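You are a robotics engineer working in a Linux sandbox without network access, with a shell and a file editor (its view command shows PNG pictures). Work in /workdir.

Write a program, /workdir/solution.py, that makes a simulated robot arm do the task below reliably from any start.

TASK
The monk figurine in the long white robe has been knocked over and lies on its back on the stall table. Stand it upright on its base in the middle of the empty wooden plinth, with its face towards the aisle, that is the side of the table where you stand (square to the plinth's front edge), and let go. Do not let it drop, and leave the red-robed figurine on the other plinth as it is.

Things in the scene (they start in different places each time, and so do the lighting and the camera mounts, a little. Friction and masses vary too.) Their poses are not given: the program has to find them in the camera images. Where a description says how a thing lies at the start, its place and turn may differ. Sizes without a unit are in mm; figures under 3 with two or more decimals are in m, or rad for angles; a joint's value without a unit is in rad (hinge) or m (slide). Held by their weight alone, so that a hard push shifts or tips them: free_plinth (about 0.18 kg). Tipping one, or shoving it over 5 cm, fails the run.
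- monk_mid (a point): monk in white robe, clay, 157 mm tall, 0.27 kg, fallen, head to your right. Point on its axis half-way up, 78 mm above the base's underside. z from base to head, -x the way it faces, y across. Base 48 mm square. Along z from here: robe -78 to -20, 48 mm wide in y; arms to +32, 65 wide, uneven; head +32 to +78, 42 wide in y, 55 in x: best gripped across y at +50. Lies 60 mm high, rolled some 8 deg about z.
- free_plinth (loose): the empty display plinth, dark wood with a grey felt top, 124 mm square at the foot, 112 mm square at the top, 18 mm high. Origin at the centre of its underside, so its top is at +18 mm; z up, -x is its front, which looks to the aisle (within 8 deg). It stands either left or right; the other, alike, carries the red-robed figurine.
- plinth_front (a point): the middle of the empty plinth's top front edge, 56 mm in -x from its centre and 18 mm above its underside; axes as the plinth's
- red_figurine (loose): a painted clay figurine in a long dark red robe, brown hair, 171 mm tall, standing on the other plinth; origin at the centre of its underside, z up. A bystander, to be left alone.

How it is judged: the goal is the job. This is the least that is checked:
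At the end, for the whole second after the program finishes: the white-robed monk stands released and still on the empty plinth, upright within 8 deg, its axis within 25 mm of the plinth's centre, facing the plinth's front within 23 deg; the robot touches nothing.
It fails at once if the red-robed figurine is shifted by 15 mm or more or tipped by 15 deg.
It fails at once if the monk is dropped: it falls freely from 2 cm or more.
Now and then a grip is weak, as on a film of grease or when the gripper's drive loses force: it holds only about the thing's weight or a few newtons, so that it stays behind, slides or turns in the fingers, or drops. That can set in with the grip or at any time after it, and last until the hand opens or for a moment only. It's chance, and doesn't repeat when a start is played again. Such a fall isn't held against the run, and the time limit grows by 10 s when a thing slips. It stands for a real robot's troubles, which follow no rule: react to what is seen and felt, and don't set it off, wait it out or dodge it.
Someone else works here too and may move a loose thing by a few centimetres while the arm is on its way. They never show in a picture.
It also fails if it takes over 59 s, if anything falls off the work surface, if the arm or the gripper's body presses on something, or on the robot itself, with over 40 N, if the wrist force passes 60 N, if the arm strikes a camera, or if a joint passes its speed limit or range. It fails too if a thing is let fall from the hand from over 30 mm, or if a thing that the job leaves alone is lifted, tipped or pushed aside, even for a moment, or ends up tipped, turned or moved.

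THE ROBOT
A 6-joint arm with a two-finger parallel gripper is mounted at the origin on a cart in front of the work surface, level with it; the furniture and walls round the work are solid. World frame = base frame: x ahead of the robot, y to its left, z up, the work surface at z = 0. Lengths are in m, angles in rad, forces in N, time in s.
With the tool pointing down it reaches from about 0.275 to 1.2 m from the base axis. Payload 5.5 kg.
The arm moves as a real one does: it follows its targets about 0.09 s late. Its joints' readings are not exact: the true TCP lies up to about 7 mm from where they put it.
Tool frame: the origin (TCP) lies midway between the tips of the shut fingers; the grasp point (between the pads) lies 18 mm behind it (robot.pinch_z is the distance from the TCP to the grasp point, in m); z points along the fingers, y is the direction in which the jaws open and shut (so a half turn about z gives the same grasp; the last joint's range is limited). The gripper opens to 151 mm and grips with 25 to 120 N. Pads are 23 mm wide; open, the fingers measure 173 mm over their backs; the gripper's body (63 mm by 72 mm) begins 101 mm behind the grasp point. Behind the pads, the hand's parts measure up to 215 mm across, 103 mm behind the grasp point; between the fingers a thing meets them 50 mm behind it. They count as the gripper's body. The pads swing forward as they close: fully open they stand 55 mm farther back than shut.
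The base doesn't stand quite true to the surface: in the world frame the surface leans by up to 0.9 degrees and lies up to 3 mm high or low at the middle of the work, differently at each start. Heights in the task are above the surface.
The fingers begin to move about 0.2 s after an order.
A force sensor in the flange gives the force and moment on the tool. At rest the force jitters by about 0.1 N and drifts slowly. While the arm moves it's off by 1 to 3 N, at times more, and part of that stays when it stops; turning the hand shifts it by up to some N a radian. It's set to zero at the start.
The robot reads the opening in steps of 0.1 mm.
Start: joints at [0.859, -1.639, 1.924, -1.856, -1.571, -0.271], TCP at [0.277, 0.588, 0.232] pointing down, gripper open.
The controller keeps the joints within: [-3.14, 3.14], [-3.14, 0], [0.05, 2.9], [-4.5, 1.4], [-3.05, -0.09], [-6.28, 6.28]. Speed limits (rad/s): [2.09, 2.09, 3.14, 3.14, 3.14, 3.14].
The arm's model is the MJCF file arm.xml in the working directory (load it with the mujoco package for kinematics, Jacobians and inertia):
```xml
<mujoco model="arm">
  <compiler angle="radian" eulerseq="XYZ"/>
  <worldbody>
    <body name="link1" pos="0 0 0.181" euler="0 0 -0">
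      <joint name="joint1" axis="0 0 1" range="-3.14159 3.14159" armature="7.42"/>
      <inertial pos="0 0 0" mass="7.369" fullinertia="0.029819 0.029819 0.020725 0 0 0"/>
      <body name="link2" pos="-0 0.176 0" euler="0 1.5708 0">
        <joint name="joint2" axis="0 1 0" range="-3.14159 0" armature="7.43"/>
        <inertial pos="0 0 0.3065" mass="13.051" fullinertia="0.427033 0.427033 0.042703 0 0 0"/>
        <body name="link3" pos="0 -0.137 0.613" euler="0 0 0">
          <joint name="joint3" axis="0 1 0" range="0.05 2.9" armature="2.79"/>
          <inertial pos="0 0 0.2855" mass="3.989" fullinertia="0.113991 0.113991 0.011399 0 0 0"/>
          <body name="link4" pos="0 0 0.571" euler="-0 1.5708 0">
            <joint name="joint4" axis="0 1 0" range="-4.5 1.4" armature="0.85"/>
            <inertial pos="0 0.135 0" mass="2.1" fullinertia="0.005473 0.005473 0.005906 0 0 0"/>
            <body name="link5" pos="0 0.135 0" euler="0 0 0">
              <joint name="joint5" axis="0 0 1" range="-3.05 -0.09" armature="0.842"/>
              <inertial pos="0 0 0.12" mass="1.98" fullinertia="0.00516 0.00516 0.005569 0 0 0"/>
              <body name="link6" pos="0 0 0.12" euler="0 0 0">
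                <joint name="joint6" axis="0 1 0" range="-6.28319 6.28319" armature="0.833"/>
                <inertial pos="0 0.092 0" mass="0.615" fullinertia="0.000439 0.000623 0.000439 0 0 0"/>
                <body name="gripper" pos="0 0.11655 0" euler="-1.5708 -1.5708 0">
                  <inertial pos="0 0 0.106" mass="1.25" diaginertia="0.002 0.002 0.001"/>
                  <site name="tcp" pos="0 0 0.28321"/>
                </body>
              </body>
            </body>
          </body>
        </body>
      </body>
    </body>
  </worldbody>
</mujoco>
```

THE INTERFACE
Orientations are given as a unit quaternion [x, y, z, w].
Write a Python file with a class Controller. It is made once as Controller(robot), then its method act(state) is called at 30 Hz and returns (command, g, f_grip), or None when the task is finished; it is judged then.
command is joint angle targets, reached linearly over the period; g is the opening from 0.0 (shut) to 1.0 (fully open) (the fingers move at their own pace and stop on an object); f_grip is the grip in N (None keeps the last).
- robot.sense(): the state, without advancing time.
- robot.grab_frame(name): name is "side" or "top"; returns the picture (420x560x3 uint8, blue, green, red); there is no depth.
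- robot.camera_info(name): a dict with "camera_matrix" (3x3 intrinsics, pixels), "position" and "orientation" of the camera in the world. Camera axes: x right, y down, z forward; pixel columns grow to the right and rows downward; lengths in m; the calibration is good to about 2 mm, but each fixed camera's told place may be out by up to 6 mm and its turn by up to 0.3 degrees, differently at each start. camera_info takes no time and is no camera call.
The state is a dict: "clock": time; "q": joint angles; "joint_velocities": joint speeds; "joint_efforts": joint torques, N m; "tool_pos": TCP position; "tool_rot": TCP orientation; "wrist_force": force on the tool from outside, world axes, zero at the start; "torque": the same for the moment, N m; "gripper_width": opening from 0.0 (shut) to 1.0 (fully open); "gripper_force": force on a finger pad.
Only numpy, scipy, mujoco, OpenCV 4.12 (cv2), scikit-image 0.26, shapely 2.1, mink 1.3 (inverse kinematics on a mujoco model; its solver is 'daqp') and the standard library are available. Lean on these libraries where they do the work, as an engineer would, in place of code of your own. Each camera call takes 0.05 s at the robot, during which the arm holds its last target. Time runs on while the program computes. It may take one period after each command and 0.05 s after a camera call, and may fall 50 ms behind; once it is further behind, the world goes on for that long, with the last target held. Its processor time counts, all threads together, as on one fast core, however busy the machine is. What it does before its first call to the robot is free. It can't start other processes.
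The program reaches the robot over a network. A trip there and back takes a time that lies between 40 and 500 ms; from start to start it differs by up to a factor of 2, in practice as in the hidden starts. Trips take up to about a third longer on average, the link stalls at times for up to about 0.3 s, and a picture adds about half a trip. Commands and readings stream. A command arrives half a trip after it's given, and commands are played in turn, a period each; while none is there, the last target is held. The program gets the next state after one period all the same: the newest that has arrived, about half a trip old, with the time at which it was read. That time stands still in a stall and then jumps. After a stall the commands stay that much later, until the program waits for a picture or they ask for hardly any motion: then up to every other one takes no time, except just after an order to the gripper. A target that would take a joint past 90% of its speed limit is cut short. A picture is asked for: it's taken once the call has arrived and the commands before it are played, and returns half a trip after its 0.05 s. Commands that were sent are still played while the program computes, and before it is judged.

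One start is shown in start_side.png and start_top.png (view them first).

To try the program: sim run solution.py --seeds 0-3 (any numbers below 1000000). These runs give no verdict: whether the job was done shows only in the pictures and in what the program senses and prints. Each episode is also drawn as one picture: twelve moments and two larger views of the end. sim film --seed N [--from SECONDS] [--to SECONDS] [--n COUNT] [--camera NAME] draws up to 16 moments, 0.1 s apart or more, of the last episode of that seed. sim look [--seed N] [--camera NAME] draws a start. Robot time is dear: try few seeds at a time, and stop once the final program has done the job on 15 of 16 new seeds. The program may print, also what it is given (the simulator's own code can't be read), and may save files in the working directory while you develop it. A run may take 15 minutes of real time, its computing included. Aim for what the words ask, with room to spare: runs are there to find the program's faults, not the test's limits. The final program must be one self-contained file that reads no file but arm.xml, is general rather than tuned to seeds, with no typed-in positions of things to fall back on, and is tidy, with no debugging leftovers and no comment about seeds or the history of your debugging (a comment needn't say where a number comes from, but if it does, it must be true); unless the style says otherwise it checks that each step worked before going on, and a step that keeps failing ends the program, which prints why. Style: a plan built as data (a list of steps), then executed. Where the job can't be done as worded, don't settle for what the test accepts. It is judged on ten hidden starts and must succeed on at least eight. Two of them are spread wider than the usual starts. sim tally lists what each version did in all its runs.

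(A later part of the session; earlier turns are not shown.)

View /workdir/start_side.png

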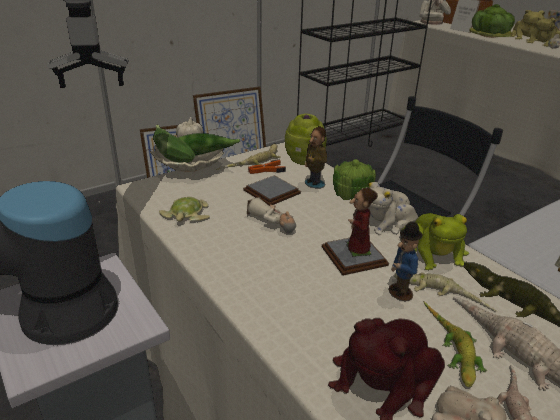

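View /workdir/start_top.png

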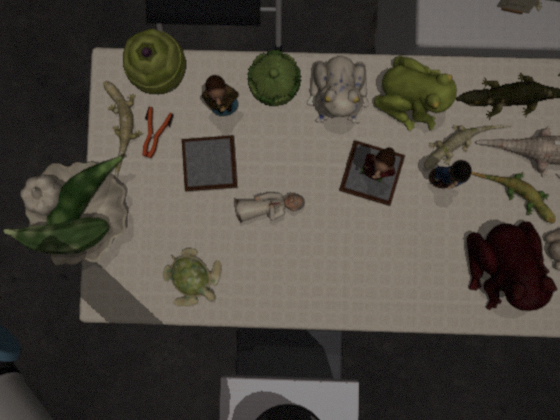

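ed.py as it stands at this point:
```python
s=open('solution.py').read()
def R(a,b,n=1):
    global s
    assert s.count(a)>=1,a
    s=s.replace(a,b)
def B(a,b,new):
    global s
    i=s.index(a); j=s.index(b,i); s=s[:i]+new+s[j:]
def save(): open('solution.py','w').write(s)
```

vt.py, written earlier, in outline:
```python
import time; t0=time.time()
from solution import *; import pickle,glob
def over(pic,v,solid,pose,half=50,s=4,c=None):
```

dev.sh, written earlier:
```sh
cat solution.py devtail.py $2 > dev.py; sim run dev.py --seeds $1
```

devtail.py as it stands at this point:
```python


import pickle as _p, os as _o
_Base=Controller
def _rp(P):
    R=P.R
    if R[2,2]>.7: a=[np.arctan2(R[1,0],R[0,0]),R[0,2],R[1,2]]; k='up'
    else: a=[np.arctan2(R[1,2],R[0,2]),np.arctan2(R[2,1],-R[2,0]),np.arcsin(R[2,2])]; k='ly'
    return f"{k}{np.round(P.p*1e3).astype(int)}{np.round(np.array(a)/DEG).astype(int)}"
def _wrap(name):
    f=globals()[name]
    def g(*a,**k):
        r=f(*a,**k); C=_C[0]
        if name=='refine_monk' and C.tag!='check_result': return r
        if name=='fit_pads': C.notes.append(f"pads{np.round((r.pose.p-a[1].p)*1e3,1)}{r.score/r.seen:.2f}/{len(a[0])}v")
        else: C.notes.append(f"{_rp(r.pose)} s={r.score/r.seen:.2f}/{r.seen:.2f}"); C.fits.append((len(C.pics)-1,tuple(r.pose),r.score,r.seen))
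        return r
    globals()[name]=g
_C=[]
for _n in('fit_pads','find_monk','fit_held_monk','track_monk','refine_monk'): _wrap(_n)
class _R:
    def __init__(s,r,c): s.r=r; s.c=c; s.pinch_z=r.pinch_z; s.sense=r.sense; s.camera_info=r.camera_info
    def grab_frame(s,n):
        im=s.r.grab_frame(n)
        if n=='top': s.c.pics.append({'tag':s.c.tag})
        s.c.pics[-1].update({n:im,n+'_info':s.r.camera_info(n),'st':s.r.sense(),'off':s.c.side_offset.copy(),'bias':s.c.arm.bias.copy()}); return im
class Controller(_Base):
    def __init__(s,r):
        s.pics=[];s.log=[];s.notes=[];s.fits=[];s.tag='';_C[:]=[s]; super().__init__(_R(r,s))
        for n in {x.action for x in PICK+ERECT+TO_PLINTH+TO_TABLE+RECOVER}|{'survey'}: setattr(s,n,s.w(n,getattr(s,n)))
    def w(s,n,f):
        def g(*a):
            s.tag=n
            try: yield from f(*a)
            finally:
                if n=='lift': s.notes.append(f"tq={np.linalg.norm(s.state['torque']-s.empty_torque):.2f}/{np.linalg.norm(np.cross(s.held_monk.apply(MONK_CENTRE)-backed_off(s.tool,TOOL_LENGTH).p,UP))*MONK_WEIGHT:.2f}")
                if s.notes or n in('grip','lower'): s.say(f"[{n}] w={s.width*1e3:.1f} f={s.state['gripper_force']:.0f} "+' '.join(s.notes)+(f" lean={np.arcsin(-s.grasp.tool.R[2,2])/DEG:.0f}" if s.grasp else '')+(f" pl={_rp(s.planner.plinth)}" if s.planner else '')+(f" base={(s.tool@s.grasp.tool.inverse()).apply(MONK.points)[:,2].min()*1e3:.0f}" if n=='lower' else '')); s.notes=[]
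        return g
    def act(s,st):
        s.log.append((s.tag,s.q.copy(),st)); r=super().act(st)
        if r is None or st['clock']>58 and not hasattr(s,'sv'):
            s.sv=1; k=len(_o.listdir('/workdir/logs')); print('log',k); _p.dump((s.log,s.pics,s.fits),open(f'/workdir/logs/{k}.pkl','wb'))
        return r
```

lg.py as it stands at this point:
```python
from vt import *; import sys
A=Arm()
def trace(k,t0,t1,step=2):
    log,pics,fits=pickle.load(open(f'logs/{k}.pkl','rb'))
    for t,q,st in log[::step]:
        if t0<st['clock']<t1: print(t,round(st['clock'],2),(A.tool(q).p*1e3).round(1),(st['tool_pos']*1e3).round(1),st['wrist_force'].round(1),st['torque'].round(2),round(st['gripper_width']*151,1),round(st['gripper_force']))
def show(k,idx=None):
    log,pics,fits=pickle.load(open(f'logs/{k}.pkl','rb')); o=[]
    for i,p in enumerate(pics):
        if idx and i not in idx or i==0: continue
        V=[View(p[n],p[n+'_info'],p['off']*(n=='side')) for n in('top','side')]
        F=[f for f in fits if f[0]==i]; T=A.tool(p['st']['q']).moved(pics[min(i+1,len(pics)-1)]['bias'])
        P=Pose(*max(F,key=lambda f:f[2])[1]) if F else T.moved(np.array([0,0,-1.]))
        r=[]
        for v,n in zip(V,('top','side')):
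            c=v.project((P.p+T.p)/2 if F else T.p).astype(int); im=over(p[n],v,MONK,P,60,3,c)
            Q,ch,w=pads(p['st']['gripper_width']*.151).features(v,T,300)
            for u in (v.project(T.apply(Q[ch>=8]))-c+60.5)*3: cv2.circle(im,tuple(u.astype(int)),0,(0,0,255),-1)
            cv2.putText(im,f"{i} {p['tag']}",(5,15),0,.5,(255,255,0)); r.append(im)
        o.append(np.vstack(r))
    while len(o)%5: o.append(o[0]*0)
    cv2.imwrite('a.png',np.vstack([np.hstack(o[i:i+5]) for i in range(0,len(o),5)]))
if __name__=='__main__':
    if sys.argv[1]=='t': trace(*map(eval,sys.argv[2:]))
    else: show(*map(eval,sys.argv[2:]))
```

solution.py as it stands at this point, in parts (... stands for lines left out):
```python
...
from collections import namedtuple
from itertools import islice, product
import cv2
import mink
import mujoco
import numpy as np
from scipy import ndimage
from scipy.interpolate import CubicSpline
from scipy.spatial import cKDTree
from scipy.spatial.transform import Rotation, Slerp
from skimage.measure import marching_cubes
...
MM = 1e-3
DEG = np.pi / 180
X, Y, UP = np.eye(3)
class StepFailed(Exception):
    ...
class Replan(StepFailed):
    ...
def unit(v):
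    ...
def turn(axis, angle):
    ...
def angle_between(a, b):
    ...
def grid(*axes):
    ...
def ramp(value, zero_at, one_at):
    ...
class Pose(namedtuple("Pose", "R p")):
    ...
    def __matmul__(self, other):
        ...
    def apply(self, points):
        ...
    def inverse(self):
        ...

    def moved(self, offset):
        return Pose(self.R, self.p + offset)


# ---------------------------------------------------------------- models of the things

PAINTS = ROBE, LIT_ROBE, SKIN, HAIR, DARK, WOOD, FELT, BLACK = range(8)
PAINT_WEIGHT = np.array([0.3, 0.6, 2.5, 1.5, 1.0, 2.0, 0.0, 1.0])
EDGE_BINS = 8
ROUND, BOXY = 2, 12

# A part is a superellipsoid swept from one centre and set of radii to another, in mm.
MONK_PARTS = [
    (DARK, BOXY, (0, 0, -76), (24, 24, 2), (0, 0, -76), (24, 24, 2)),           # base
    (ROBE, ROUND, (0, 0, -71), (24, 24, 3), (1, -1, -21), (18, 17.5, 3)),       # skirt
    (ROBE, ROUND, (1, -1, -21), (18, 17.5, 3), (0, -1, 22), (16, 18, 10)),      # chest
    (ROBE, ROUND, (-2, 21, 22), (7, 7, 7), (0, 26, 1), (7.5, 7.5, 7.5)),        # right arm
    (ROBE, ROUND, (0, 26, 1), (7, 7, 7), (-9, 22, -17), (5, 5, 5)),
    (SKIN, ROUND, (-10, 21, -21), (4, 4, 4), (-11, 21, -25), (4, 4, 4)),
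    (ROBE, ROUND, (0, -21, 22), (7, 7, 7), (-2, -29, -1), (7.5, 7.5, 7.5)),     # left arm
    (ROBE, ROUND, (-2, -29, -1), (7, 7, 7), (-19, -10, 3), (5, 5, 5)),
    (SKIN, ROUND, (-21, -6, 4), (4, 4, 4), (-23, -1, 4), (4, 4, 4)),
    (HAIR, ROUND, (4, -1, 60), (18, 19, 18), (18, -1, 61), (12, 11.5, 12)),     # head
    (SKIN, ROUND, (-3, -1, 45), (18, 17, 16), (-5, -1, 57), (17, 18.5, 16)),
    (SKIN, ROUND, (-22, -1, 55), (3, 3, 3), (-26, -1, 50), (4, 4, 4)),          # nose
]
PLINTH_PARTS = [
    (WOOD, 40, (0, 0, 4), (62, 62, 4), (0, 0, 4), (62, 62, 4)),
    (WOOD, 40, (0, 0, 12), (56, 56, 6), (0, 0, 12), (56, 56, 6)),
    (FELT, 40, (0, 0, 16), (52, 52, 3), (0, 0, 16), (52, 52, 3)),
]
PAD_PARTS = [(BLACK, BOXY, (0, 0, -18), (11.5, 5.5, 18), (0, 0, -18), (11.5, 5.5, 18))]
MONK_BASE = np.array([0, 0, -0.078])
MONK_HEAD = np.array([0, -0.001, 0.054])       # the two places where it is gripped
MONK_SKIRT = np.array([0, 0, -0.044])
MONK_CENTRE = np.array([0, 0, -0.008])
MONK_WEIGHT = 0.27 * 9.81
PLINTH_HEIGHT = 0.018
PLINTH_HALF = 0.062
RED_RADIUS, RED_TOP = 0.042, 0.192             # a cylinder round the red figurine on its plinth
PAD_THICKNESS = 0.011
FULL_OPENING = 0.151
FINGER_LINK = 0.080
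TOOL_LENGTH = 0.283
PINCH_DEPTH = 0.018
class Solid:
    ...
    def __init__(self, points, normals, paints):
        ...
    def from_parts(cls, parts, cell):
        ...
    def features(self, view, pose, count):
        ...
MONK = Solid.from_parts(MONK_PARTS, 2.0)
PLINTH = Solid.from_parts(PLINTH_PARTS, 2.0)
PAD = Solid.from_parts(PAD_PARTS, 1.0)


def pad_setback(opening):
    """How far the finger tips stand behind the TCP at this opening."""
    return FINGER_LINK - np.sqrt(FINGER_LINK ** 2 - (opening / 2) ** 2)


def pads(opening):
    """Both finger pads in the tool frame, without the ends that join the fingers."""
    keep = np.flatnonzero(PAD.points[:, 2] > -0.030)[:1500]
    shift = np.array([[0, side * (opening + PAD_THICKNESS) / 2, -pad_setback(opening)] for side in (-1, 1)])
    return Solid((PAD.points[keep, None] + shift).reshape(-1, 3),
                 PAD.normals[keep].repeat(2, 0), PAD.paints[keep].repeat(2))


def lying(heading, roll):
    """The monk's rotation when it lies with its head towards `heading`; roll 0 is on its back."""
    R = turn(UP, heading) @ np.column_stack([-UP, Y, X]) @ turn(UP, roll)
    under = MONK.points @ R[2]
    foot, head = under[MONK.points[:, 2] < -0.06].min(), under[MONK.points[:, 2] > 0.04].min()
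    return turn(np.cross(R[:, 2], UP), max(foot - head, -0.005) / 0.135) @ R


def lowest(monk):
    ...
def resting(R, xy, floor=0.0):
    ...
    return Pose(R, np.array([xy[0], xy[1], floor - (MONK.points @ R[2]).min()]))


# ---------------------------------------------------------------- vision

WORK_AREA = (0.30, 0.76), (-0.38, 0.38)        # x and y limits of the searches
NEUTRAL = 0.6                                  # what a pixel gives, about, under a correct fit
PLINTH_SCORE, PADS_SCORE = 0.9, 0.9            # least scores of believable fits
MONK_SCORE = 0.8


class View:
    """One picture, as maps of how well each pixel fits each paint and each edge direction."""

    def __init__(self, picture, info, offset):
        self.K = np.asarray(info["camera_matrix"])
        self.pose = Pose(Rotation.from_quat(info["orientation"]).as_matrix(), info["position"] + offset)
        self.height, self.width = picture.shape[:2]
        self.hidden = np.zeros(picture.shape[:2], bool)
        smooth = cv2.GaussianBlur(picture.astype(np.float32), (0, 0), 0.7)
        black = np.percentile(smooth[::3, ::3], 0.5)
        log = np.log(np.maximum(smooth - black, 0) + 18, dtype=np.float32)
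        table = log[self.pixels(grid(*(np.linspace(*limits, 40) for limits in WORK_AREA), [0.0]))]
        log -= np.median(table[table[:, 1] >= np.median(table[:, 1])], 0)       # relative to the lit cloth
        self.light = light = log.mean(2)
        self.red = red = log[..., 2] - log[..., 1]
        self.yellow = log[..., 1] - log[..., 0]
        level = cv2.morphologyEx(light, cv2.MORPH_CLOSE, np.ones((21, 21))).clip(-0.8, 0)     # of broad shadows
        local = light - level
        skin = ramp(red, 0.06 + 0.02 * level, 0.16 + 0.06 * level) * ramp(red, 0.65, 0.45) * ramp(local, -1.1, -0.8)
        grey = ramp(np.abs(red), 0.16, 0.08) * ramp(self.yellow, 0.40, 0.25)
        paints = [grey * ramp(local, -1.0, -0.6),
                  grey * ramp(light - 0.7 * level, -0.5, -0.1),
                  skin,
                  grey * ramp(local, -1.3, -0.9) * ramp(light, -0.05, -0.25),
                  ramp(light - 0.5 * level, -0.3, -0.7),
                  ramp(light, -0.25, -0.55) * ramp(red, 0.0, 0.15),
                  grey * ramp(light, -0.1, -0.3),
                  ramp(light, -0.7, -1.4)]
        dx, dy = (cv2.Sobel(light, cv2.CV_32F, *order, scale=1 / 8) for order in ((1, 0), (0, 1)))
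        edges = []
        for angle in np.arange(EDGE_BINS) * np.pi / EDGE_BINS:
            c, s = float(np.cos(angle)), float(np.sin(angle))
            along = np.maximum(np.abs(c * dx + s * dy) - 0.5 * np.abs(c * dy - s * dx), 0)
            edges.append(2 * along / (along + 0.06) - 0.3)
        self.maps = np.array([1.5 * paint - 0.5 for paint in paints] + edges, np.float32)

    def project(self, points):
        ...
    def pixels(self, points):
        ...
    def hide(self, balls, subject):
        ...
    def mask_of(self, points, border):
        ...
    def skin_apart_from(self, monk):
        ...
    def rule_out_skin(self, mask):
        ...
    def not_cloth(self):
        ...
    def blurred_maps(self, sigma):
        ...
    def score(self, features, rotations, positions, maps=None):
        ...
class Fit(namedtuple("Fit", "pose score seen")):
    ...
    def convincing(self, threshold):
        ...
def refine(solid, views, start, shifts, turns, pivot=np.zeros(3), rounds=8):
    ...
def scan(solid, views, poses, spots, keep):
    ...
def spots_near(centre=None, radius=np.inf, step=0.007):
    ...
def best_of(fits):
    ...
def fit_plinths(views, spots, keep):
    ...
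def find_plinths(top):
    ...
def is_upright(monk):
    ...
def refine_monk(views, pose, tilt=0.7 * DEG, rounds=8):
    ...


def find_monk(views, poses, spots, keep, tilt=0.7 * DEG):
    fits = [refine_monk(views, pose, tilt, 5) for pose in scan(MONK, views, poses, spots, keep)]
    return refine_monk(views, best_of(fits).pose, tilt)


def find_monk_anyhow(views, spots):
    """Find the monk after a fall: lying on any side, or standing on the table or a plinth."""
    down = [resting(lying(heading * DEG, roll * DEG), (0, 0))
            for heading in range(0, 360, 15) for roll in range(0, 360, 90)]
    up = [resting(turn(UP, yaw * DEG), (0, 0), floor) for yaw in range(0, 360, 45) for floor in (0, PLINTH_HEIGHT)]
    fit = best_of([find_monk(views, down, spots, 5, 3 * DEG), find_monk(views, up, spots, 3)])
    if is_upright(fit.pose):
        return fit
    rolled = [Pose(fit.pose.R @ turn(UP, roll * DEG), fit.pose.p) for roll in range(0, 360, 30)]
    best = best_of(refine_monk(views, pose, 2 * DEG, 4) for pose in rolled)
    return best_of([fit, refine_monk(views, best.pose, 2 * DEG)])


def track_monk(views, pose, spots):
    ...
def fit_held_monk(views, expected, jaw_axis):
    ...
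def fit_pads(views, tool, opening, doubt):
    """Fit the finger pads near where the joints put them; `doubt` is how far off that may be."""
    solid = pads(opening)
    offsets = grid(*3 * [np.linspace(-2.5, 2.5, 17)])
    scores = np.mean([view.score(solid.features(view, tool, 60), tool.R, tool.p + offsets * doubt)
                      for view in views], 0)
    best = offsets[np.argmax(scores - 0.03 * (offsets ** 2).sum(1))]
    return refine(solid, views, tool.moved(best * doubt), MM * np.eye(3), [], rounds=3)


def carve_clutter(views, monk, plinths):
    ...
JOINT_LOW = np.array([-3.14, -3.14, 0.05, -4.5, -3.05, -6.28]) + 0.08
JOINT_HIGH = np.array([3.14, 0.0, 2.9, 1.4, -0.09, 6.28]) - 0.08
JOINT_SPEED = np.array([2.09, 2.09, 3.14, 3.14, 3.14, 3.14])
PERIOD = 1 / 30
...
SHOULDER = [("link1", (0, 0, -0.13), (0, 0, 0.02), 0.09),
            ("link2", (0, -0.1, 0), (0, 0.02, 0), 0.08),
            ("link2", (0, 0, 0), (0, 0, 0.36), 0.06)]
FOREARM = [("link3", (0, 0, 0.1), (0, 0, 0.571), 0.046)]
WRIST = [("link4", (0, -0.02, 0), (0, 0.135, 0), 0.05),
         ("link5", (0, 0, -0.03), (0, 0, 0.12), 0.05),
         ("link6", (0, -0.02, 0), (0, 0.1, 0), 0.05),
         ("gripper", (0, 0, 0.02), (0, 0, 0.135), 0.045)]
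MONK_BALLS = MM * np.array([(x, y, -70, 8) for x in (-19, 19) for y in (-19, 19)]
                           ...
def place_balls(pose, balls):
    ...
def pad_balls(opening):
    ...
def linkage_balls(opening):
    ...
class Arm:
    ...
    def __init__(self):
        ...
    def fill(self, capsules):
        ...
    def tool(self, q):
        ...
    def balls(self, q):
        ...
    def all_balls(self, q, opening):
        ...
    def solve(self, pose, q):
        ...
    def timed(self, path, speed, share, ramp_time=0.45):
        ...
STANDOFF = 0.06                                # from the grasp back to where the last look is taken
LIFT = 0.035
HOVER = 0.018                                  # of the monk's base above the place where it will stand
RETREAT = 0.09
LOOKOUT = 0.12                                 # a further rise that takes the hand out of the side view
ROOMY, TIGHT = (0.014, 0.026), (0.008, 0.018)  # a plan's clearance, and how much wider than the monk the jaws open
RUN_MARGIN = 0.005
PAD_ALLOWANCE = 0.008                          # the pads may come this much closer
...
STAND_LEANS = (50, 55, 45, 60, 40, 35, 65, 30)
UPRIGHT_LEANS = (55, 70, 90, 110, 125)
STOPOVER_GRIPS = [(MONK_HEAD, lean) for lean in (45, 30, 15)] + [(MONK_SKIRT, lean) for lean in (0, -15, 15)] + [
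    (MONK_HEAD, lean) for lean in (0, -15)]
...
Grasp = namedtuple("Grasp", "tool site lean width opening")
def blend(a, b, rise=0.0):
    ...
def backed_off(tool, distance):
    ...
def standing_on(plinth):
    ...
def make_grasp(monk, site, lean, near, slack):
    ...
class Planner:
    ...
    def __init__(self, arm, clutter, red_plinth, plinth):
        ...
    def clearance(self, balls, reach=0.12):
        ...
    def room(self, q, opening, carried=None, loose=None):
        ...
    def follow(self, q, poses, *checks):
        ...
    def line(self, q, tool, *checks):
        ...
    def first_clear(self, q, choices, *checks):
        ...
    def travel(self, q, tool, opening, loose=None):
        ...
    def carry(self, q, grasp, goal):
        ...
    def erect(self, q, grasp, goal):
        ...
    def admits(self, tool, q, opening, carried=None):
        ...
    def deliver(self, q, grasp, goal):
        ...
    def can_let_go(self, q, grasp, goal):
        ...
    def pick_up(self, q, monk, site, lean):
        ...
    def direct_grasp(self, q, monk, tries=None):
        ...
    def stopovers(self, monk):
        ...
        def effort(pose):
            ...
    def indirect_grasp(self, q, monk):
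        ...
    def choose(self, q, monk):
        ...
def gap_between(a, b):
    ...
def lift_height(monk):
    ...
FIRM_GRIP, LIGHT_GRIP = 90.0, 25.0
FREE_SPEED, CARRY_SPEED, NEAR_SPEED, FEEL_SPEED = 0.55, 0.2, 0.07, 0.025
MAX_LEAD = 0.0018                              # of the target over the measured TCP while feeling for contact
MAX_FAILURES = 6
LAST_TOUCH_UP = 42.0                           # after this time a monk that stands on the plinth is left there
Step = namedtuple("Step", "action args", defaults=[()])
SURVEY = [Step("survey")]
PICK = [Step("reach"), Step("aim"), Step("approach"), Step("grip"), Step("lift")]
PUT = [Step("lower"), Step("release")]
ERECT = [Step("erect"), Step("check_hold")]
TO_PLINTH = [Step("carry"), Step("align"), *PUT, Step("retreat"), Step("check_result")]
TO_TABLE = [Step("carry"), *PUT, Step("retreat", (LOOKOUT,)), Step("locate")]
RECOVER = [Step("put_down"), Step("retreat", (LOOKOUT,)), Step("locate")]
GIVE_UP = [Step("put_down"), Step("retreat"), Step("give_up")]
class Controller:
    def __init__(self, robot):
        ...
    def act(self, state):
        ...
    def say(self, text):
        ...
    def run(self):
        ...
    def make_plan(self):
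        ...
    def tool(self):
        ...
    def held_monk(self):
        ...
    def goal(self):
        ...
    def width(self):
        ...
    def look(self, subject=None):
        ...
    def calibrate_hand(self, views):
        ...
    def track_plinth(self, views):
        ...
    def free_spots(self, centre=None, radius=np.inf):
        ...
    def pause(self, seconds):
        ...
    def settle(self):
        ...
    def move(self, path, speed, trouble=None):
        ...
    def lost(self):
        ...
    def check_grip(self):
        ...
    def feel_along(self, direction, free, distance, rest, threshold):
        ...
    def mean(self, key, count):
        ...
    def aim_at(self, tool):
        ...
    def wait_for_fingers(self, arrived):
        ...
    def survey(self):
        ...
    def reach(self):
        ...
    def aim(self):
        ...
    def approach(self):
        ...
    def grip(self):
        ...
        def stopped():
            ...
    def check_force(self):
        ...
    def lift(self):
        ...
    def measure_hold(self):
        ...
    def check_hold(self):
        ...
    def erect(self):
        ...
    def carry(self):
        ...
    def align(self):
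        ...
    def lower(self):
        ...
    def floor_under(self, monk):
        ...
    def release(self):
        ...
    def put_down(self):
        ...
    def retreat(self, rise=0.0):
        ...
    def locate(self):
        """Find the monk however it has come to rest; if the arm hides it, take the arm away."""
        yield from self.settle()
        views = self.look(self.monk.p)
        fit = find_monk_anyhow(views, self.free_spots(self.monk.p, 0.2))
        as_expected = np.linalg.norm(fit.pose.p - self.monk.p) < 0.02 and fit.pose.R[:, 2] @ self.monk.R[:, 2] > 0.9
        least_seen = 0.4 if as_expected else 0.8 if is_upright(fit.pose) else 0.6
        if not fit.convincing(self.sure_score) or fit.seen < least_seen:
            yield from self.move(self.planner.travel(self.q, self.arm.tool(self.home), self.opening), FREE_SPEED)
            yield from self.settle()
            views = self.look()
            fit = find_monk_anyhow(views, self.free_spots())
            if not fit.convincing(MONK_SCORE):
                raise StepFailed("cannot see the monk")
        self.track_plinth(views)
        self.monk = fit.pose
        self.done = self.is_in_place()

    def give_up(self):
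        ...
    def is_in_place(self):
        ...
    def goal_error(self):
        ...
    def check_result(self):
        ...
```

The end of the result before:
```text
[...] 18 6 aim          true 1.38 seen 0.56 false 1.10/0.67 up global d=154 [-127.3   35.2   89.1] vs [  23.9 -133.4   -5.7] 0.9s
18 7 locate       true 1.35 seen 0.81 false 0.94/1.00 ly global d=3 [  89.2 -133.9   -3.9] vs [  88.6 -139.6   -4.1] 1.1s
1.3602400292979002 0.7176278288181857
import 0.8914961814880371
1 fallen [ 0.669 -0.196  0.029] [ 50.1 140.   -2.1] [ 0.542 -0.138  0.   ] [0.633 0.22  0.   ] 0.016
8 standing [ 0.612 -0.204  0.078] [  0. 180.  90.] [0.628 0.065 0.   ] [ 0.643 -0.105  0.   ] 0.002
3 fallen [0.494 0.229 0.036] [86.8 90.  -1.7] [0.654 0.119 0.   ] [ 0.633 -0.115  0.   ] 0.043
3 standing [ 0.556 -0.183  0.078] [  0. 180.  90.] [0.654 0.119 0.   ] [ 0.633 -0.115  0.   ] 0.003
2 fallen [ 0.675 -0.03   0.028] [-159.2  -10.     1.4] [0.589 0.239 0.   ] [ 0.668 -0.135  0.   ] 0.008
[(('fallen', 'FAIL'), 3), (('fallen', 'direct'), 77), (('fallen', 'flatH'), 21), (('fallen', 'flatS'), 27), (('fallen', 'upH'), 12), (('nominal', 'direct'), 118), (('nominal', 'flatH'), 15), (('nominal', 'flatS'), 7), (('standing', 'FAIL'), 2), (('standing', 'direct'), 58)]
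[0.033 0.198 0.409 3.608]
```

```bash
cd /workdir; cat > e.py <<'E'
from ed import *
R('''def find_monk_anyhow(views, spots):
    """Find the monk after a fall: lying on any side, or standing on the table or a plinth."""''','''def find_monk_anyhow(views, spots, guess):
    """Find the monk near `guess`, or else lying on any side, or standing on the table or a plinth."""''')
R("find_monk(views, up, spots, 3)])","find_monk(views, up, spots, 3),\n                   refine_monk(views, guess, 2 * DEG)])")
R("self.free_spots(self.monk.p, 0.2))","self.free_spots(self.monk.p, 0.2), self.monk)")
R("find_monk_anyhow(views, self.free_spots())","find_monk_anyhow(views, self.free_spots(), self.monk)")
save()
t=open('devtail.py').read()
t=t.replace("'find_monk','fit_held_monk'","'find_monk','find_monk_anyhow','fit_held_monk'").replace("        if name=='refine_monk' and","        if name=='find_monk' and C.tag!='survey': return r\n        if name=='refine_monk' and").replace("""+(f" pl={_rp(s.planner.plinth)}" if s.planner else '')""","""+(f" pl={_rp(s.planner.plinth)}" if s.planner and n in('survey','align','check_result','locate') else '')""")
open('devtail.py','w').write(t)
E
python e.py; sh dev.sh 23; sh dev.sh 20-22 topple.py
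```

```text
seed 23: ran (35.58 s, 3.61 s of it while the program computed)
  peaks (forces smoothed over 0.04 s; joint_speed as a share of its limit): {'wrist_N': 21.32, 'joint_speed': 0.6}; upsets: ['white_monk was moved 27 mm at 2.7 s']
  printed:
      0.4 s  [survey] w=151.0 f=0 ly[534 -34  29][-102   -8    2] s=1.28/1.00 pl=up[570 225   0][-6  0  0]
      4.2 s  [aim] w=57.3 f=0 pads[-3.3 -0.4 -0.3]1.90/1v ly[556 -18  29][-102   -8    2] s=1.32/0.62 lean=50
      4.2 s  aim failed: the monk has moved by 27 mm
      4.2 s  no room to take the monk straight to the plinth: moving it first
      6.8 s  [aim] w=70.4 f=0 pads[ 1.9  0.3 -0.2]2.36/1v ly[555 -18  29][-102   -8    2] s=1.37/0.77 lean=-0
      9.9 s  [grip] w=43.1 f=87  lean=0
     10.9 s  [lift] w=43.0 f=89 tq=0.13/0.12 lean=0
     14.0 s  [lower] w=43.0 f=89  lean=0 base=1
     16.7 s  [locate] w=76.4 f=0 pads[ 2.1 -1.8 -2.1]2.45/1v ly[520  50  28][-90 -12   3] s=1.46/0.81 lean=0 pl=up[570 225   0][-6  0  0]
     20.2 s  [aim] w=65.6 f=0 pads[-3.   1.5 -1.9]1.83/1v ly[522  51  28][-90 -12   3] s=1.38/0.84 lean=45
     23.1 s  [grip] w=34.8 f=91  lean=45
     24.2 s  [lift] w=34.7 f=92 tq=0.91/0.64 lean=45
     26.7 s  [check_hold] w=34.7 f=92 pads[0.8 0.2 3.4]1.70/2v up[524  50 114][-50   0   1] s=1.79/0.70 lean=46
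     29.8 s  [align] w=34.7 f=92 pads[ 0.5 -0.1 -2.6]2.02/2v up[569 223 111][-7  1  1] s=1.62/0.67 lean=45 pl=up[569 226   0][-6  0  0]
     31.8 s  [lower] w=34.7 f=93  lean=45 base=18
     34.0 s  the monk stands 3 mm from the middle, turned 2 deg, leaning 1 deg
     34.0 s  [check_result] w=71.7 f=0 pads[-0.2 -1.6  0.2]2.15/2v up[568 222  95][-8  0  0] s=1.60/1.00 lean=45 pl=up[570 225   0][-6  0  0]
    log 19
seed 23 drawn, picture: /workdir/pics/film_30_23.png
1 run
seed 20: ran (39.42 s, 3.46 s of it while the program computed)
  peaks (forces smoothed over 0.04 s; joint_speed as a share of its limit): {'wrist_N': 17.58, 'joint_speed': 0.6}; upsets: ['white_monk was moved 26 mm at 2.8 s']
  printed:
      0.5 s  [survey] w=151.0 f=0 ly[534 -26  24][-83 -13   3] s=1.44/1.00 pl=up[ 572 -200    0][1 0 0]
      4.3 s  [aim] w=65.7 f=0 pads[-3.8 -5.8 -4.8]1.92/2v ly[512  -7  24][-81 -13   3] s=1.29/0.99 lean=45
      4.3 s  aim failed: the monk has moved by 28 mm
      6.1 s  [aim] w=65.7 f=0 pads[-0.2  0.5 -1.7]2.02/2v ly[515  -7  24][-85 -13   3] s=1.32/0.89 lean=50
      9.1 s  [grip] w=34.5 f=92  lean=50
     10.1 s  [lift] w=34.5 f=92 tq=0.94/0.68 lean=50
     11.9 s  TOPPLE 90
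     15.3 s  [lower] w=34.4 f=93  lean=50 base=-3
     15.9 s  topple failed: injected
     18.2 s  [locate] w=71.8 f=0 pads[-1.2  0.3  0.1]2.38/2v ly[479  72  17][  88 -128   -4] s=1.22/1.00 lean=50 pl=up[ 572 -200    0][1 0 0]
     21.8 s  [aim] w=74.9 f=0 pads[1.6 2.4 0.1]2.01/2v ly[479  72  17][  88 -128   -4] s=1.22/1.00 lean=45
     25.0 s  [grip] w=40.2 f=85  lean=45
     26.0 s  [lift] w=40.0 f=85 tq=0.95/0.69 lean=45
     28.9 s  [check_hold] w=40.0 f=85 pads[-1.8 -1.8  1.4]1.79/2v up[479  71 114][-25  -2  -1] s=1.40/0.70 lean=45
     32.7 s  [align] w=40.0 f=85 pads[ 2.8 -0.1 -0.3]1.20/2v up[ 578 -200  112][ 5 -3  0] s=1.21/0.75 lean=43 pl=up[ 572 -200    0][1 0 0]
     35.6 s  [lower] w=40.0 f=85  lean=43 base=15
     37.9 s  the monk stands 5 mm from the middle, turned 5 deg, leaning 2 deg
     37.9 s  [check_result] w=81.0 f=0 pads[ 2.3 -0.1 -0.4]1.74/2v up[ 567 -200   94][-4 -2  1] s=1.27/1.00 lean=43 pl=up[ 572 -200    0][1 0 0]
    log 20
seed 21: ran (51.94 s, 5.79 s of it while the program computed)
  peaks (forces smoothed over 0.04 s; joint_speed as a share of its limit): {'wrist_N': 17.47, 'joint_speed': 0.6}
  printed:
      0.5 s  [survey] w=151.0 f=0 ly[462  92  30][-97  -9   3] s=1.35/1.00 pl=up[654  86   0][-7  0  0]
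      4.4 s  [aim] w=65.3 f=0 pads[ 0.8  8.2 -1.7]1.41/1v ly[461  92  30][-98  -9   3] s=1.44/0.79 lean=50
      7.3 s  [grip] w=34.4 f=92  lean=50
      8.3 s  [lift] w=34.3 f=93 tq=0.94/0.68 lean=50
     10.5 s  TOPPLE 90
     12.9 s  [lower] w=34.3 f=93  lean=50 base=4
     13.4 s  topple failed: injected
     15.7 s  [locate] w=71.3 f=0 pads[ 3.1 -2.7 -0.7]1.75/2v ly[530 139  26][  31 -126   -6] s=1.55/1.00 lean=50 pl=up[654  86   0][-7  0  0]
     15.7 s  no room to take the monk straight to the plinth: moving it first
     20.5 s  [aim] w=70.3 f=0 pads[1.4 1.9 1. ]2.40/1v ly[529 138  26][  31 -126   -6] s=1.63/0.52 lean=0
     23.4 s  [grip] w=42.2 f=84  lean=-0
     24.5 s  [lift] w=41.9 f=87 tq=0.03/0.02 lean=-0
     28.9 s  [lower] w=41.9 f=87  lean=-0 base=2
     31.7 s  [locate] w=76.3 f=0 pads[-0.8 -1.  -3.7]2.40/1v ly[516 148  27][ -91 -138   -2] s=1.29/0.85 lean=-0 pl=up[655  86   0][-6  0  0]
     35.5 s  [aim] w=71.0 f=0 pads[-3.5  2.7 -0.1]1.29/1v ly[516 150  27][ -92 -138   -2] s=1.19/0.82 lean=55
     38.4 s  [grip] w=39.7 f=87  lean=55
     39.4 s  [lift] w=39.6 f=86 tq=1.06/0.75 lean=55
     42.7 s  [check_hold] w=39.6 f=87 pads[ 3.4 -1.2  0.9]1.66/1v up[517 150 115][68  0 -2] s=1.50/0.33 lean=54
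     45.7 s  [align] w=39.6 f=87 pads[-1.1  0.6 -0.9]1.86/2v up[650  88 113][-6  0 -1] s=1.38/0.74 lean=54 pl=up[655  86   0][-6  0  0]
     48.1 s  [lower] w=39.6 f=87  lean=54 base=16
     50.3 s  the monk stands 2 mm from the middle, turned 2 deg, leaning 2 deg
     50.3 s  [check_result] w=76.9 f=0 pads[ 0.4 -0.7 -0.2]2.03/2v up[653  84  95][-9  0 -1] s=1.42/1.00 lean=54 pl=up[655  86   0][-6  0  0]
    log 21
seed 22: ran (51.45 s, 5.41 s of it while the program computed)
  peaks (forces smoothed over 0.04 s; joint_speed as a share of its limit): {'wrist_N': 17.66, 'joint_speed': 0.6}
  printed:
      0.5 s  [survey] w=151.0 f=0 ly[454  51  26][-89 -14   1] s=1.49/1.00 pl=up[ 558 -213    0][3 0 0]
      4.6 s  [aim] w=65.9 f=0 pads[-3.7 -0.3 -2.1]2.04/1v ly[454  51  26][-89 -14   1] s=1.43/0.80 lean=50
      7.8 s  [grip] w=34.5 f=92  lean=50
      8.8 s  [lift] w=34.4 f=92 tq=0.82/0.70 lean=50
     10.8 s  TOPPLE 90
     13.6 s  [lower] w=34.4 f=93  lean=50 base=4
     14.2 s  topple failed: injected
     16.5 s  [locate] w=71.8 f=0 pads[-1.4 -1.  -0.3]2.30/2v ly[464 134  25][  86 -124   -4] s=1.49/0.99 lean=50 pl=up[ 558 -213    0][3 0 0]
     16.5 s  no room to take the monk straight to the plinth: moving it first
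     20.6 s  [aim] w=76.9 f=0 pads[ 2.1  3.7 -1.5]2.00/2v ly[465 135  25][  86 -124   -4] s=1.54/1.00 lean=30
     23.7 s  [grip] w=40.0 f=86  lean=30
     24.8 s  [lift] w=39.7 f=86 tq=0.64/0.56 lean=30
     28.2 s  [lower] w=39.7 f=86  lean=30 base=-1
     31.2 s  [locate] w=82.8 f=0 pads[ 0.8 -0.3  0.1]2.06/2v ly[479  50  26][  90 -126   -4] s=1.48/1.00 lean=30 pl=up[ 558 -213    0][3 0 0]
     34.5 s  [aim] w=68.0 f=0 pads[-0.6  0.8 -0.1]2.04/2v ly[480  50  26][  89 -126   -4] s=1.46/1.00 lean=45
     37.5 s  [grip] w=38.9 f=87  lean=45
     38.5 s  [lift] w=38.8 f=87 tq=0.82/0.69 lean=45
     41.5 s  [check_hold] w=38.8 f=88 pads[-1.5 -1.8  1.5]1.62/2v up[477  54 118][-22  -1  -3] s=1.80/0.71 lean=47
     45.1 s  [align] w=38.8 f=88 pads[ 2.7 -1.9 -1.8]1.50/2v up[ 560 -212  114][ 2 -1 -1] s=1.68/0.77 lean=47 pl=up[ 558 -213    0][3 0 0]
     47.5 s  [lower] w=38.8 f=87  lean=47 base=18
     49.9 s  the monk stands 2 mm from the middle, turned 3 deg, leaning 1 deg
     49.9 s  [check_result] w=74.0 f=0 pads[ 0.4  0.8 -0.8]2.10/2v up[ 560 -214   92][5 1 0] s=1.56/1.00 lean=47 pl=up[ 558 -213    0][2 0 0]
    log 22
seed 20 drawn, picture: /workdir/pics/film_33_20.png
seed 21 drawn, picture: /workdir/pics/film_33_21.png
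seed 22 drawn, picture: /workdir/pics/film_33_22.png
3 run
```

```bash
cd /workdir; cat > pv.py <<'E'
from vt import *
A=Arm(); o=[]
for k,i in((15,1),(21,1),(21,5),(9,1),(12,1),(20,6)):
    log,pics,fits=pickle.load(open(f'logs/{k}.pkl','rb')); p=pics[i]; A.bias=pics[i+1]['bias']
    v=View(p['top'],p['top_info'],np.zeros(3)); T,*L=A.balls(p['st']['q']); v.hide(np.vstack(L),T.p); c=v.project(T.p-T.R[:,2]*.03).astype(int)
    cut=lambda im: cv2.resize(im[c[1]-37:c[1]+37,c[0]-37:c[0]+37],None,fx=4,fy=4,interpolation=cv2.INTER_NEAREST)
    im=cut(p['top']); Q,ch,w=pads(p['st']['gripper_width']*.151).features(v,T,300)
    for u in (v.project(T.apply(Q[ch>=8]))-c+37.5)*4: cv2.circle(im,tuple(u.astype(int)),1,(0,0,255),-1)
    g=lambda m: cv2.cvtColor(cut(np.clip(m,0,255).astype(np.uint8)),cv2.COLOR_GRAY2BGR)
    o.append(np.vstack([im,g((v.maps[BLACK]+.5)*170),g(255+v.light*120)]))
cv2.imwrite('a.png',np.hstack(o))
E
python pv.py
```

View /workdir/a.png

```text
import 0.9256381988525391
```

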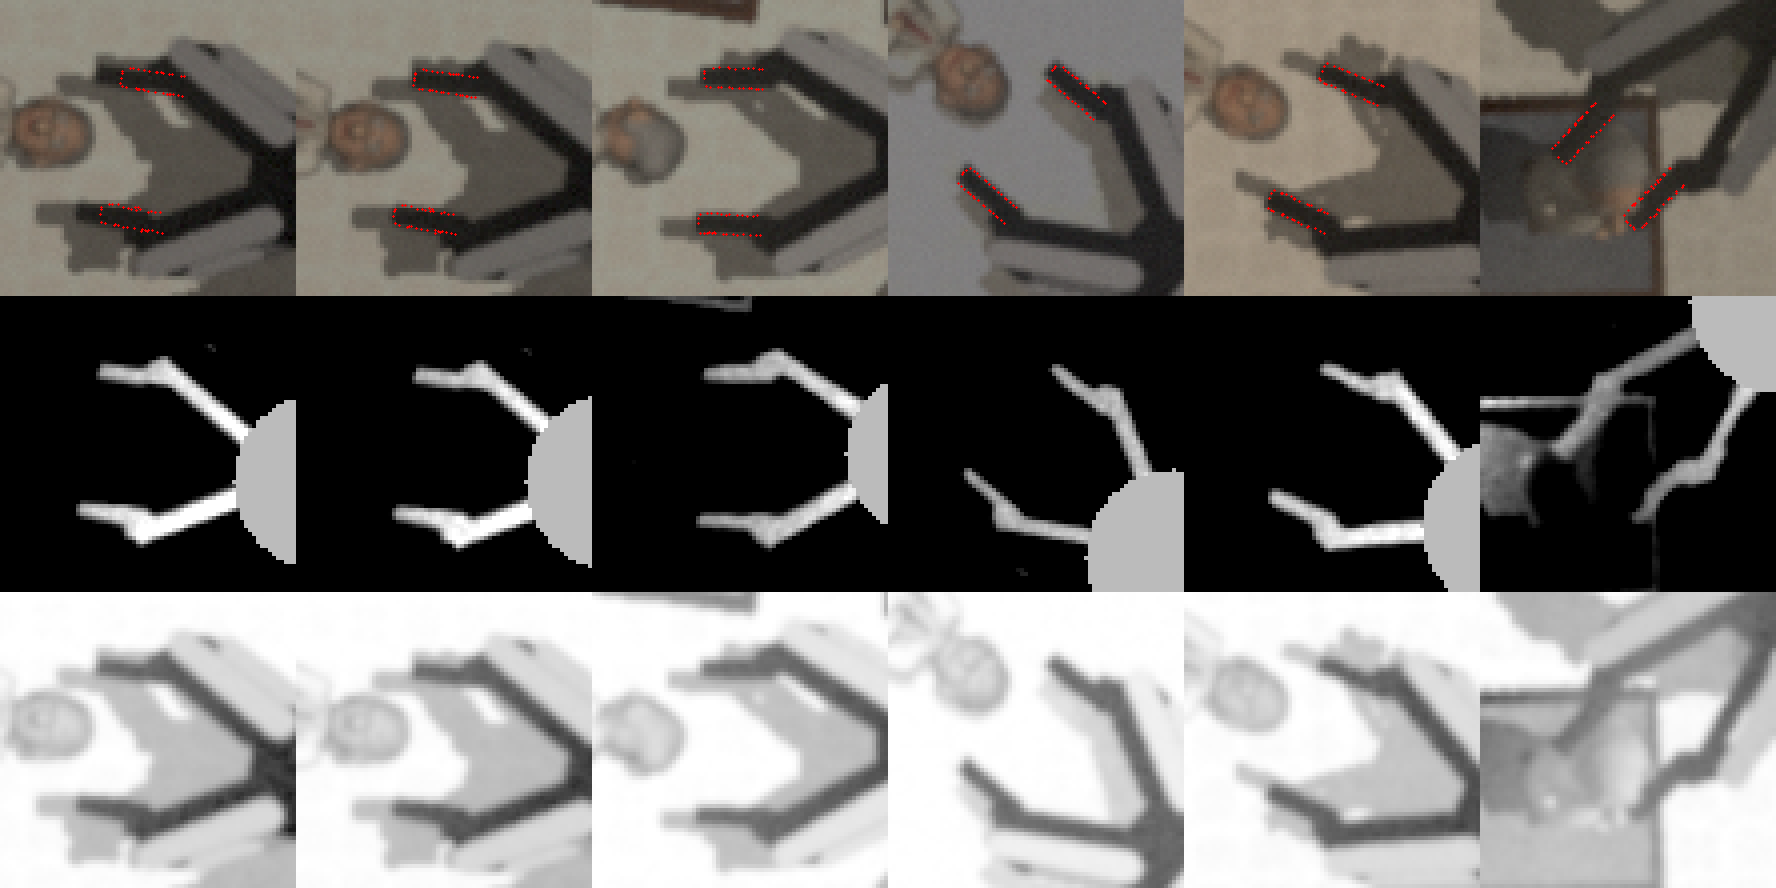

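```bash
cd /workdir; cat > pv2.py <<'E'
from vt import *
A=Arm()
for k in (15,21,9,12,20,22,19,10):
    log,pics,fits=pickle.load(open(f'logs/{k}.pkl','rb')); r=[]
    for p in pics[1:8]:
        A.bias=np.zeros(3); T,*L=A.balls(p['st']['q']); w=p['st']['gripper_width']*.151
        if T.p[2]>.22: continue
        V=[View(p[n],p[n+'_info'],pics[-1]['off']*(n=='side')) for n in('top','side')]
        for v in V: v.hide(np.vstack(L),T.p)
        tips=T.apply(pad_balls(w)[:,:3]); C=[v for v in V if v.hidden[v.pixels(tips)].mean()<.3 and angle_between(T.p-v.pose.p,T.R[:,2])>27*DEG]
        if C: f=fit_pads(C,T,w,.006); r.append(f"{np.round((f.pose.p-T.p)*1e3).astype(int)}{f.score:.1f}{''.join('ts'[V.index(v)] for v in C)}")
    print(k,*r)
E
python pv2.py
cat > e.py <<'E'
from ed import *
R("PAINTS = ROBE, LIT_ROBE, SKIN, HAIR, DARK, WOOD, FELT, BLACK = range(8)","PAINTS = ROBE, LIT_ROBE, SKIN, HAIR, DARK, WOOD, FELT, BLACK, NOT_BLACK = range(9)")
R("2.0, 0.0, 1.0])","2.0, 0.0, 1.0, 0.7])")
R("                  ramp(light, -0.7, -1.4)]","                  ramp(light, -0.65, -1.2),\n                  ramp(light, -1.1, -0.7)]")
B("def pads(opening):","def lying(",'''class Pads(Solid):
    """Both finger pads in the tool frame, without the ends that join the fingers."""

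    def __init__(self, opening):
        keep = np.flatnonzero(PAD.points[:, 2] > -0.030)[:1500]
        self.tip = -pad_setback(opening)
        shift = np.array([[0, side * (opening + PAD_THICKNESS) / 2, self.tip] for side in (-1, 1)])
        super().__init__((PAD.points[keep, None] + shift).reshape(-1, 3),
                         PAD.normals[keep].repeat(2, 0), PAD.paints[keep].repeat(2))

    def features(self, view, pose, count):
        """Adds points just past the tips, which keep a fit from sliding up the black fingers."""
        points, channels, weights = super().features(view, pose, count)
        ray = unit(pose.p - view.pose.p) @ pose.R
        onward = unit(UP - ray * ray[2])
        corners = np.array([(x, y, self.tip) for y in (self.points[:, 1].min() + 0.005, self.points[:, 1].max() - 0.005)
                            for x in (-0.011, 0.011)]).reshape(2, 2, 3)
        ends = corners[[0, 1], (corners @ onward).argmax(1)]
        past = np.vstack([ends + reach * onward for reach in (0.003, 0.005, 0.007)])
        return (np.vstack([points, past]), np.r_[channels, np.full(len(past), NOT_BLACK)],
                np.r_[weights, np.full(len(past), PAINT_WEIGHT[NOT_BLACK] / len(past))])


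''')
R("solid = pads(opening)","solid = Pads(opening)")
R("PLINTH_SCORE, PADS_SCORE = 0.9, 0.9","PLINTH_SCORE, PADS_SCORE = 0.9, 1.3")
save()
E
python e.py; sed -i 's/=pads(/=Pads(/; s/ch>=8/ch>=9/' lg.py pv.py; sed -i 's/k>=8/k>=9/g' vt.py; python pv2.py
```

```text
import 0.8915607929229736
15 [ 0 -4  2]1.3t [0 2 4]2.4s [3 7 0]1.7ts [3 4 2]1.8ts
21 [ 1  8 -2]1.4t [2 2 4]2.4s [0 8 0]1.3t [0 0 2]1.7s [ 2  7 -3]1.9ts
9 [-4  1  0]1.2t [-2  1 -4]1.5ts [-5 -1 -3]1.7ts [-6 -2 -4]1.9ts
12 [-2  6  0]1.4t [-2  4 -2]1.0ts [-7  2  2]1.2ts [-4  2 -3]1.5ts
20 [-4 -6 -5]1.9ts [-4 -5 -6]2.0ts [-3 -2 -6]2.0ts [-5 -5 -4]1.8ts [-2 -5 -5]1.2ts [ 0 -5 -6]1.7ts
22 [-4  0 -2]2.0t [-3  2 -2]2.0ts [-2  2 -2]2.1ts [-3  2 -2]2.0ts [-3 -1  2]1.6ts [-1 -2 -2]1.5ts
19 [-3  0  0]1.9t [ 0  2 -2]2.4s [-3 -1  2]1.8t [-2 -1  0]1.7ts [-2 -1 -1]2.0ts [-2 -3 -1]2.1ts
10 [-5  6  1]2.1t [-3  8 -4]1.7ts [-6  6 -1]1.7ts [-4  7 -6]2.1ts
import 0.8328473567962646
15 [ 1  8 -2]2.4t [1 4 2]3.1s [3 8 0]2.5ts [ 1  7 -1]2.2ts
21 [ 1  8 -2]2.4t [2 3 2]3.1s [0 8 0]2.3t [-1  1  2]2.2s [ 1  8 -5]2.3ts
9 [-4  1  0]2.1t [-2  1 -4]2.4ts [-4 -1 -4]2.4ts [-4 -1 -7]2.4ts
12 [-2  5  0]2.4t [-2  5 -3]1.9ts [-4  3 -2]2.1ts [-3  2 -4]2.3ts
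20 [-4 -5 -7]2.7ts [-4 -3 -8]2.3ts [-4 -3 -6]2.8ts [-5 -3 -6]2.5ts [-3 -4 -4]2.0ts [ 0 -4 -6]2.5ts
22 [-3  0 -2]2.9t [-3  2 -2]2.8ts [-2  1 -2]2.5ts [-3  2 -2]2.8ts [-5  2 -2]2.3ts [-5  2 -2]2.1ts
19 [-3  0  1]2.7t [-3 -2  0]2.9s [-3 -1  0]2.6t [-2 -2  2]2.4ts [-2 -2 -3]2.3ts [-2 -3 -4]2.8ts
10 [-5  7 -2]2.9t [-3  7 -4]2.2ts [-5  7  1]1.9ts [-2  7 -7]2.3ts
```

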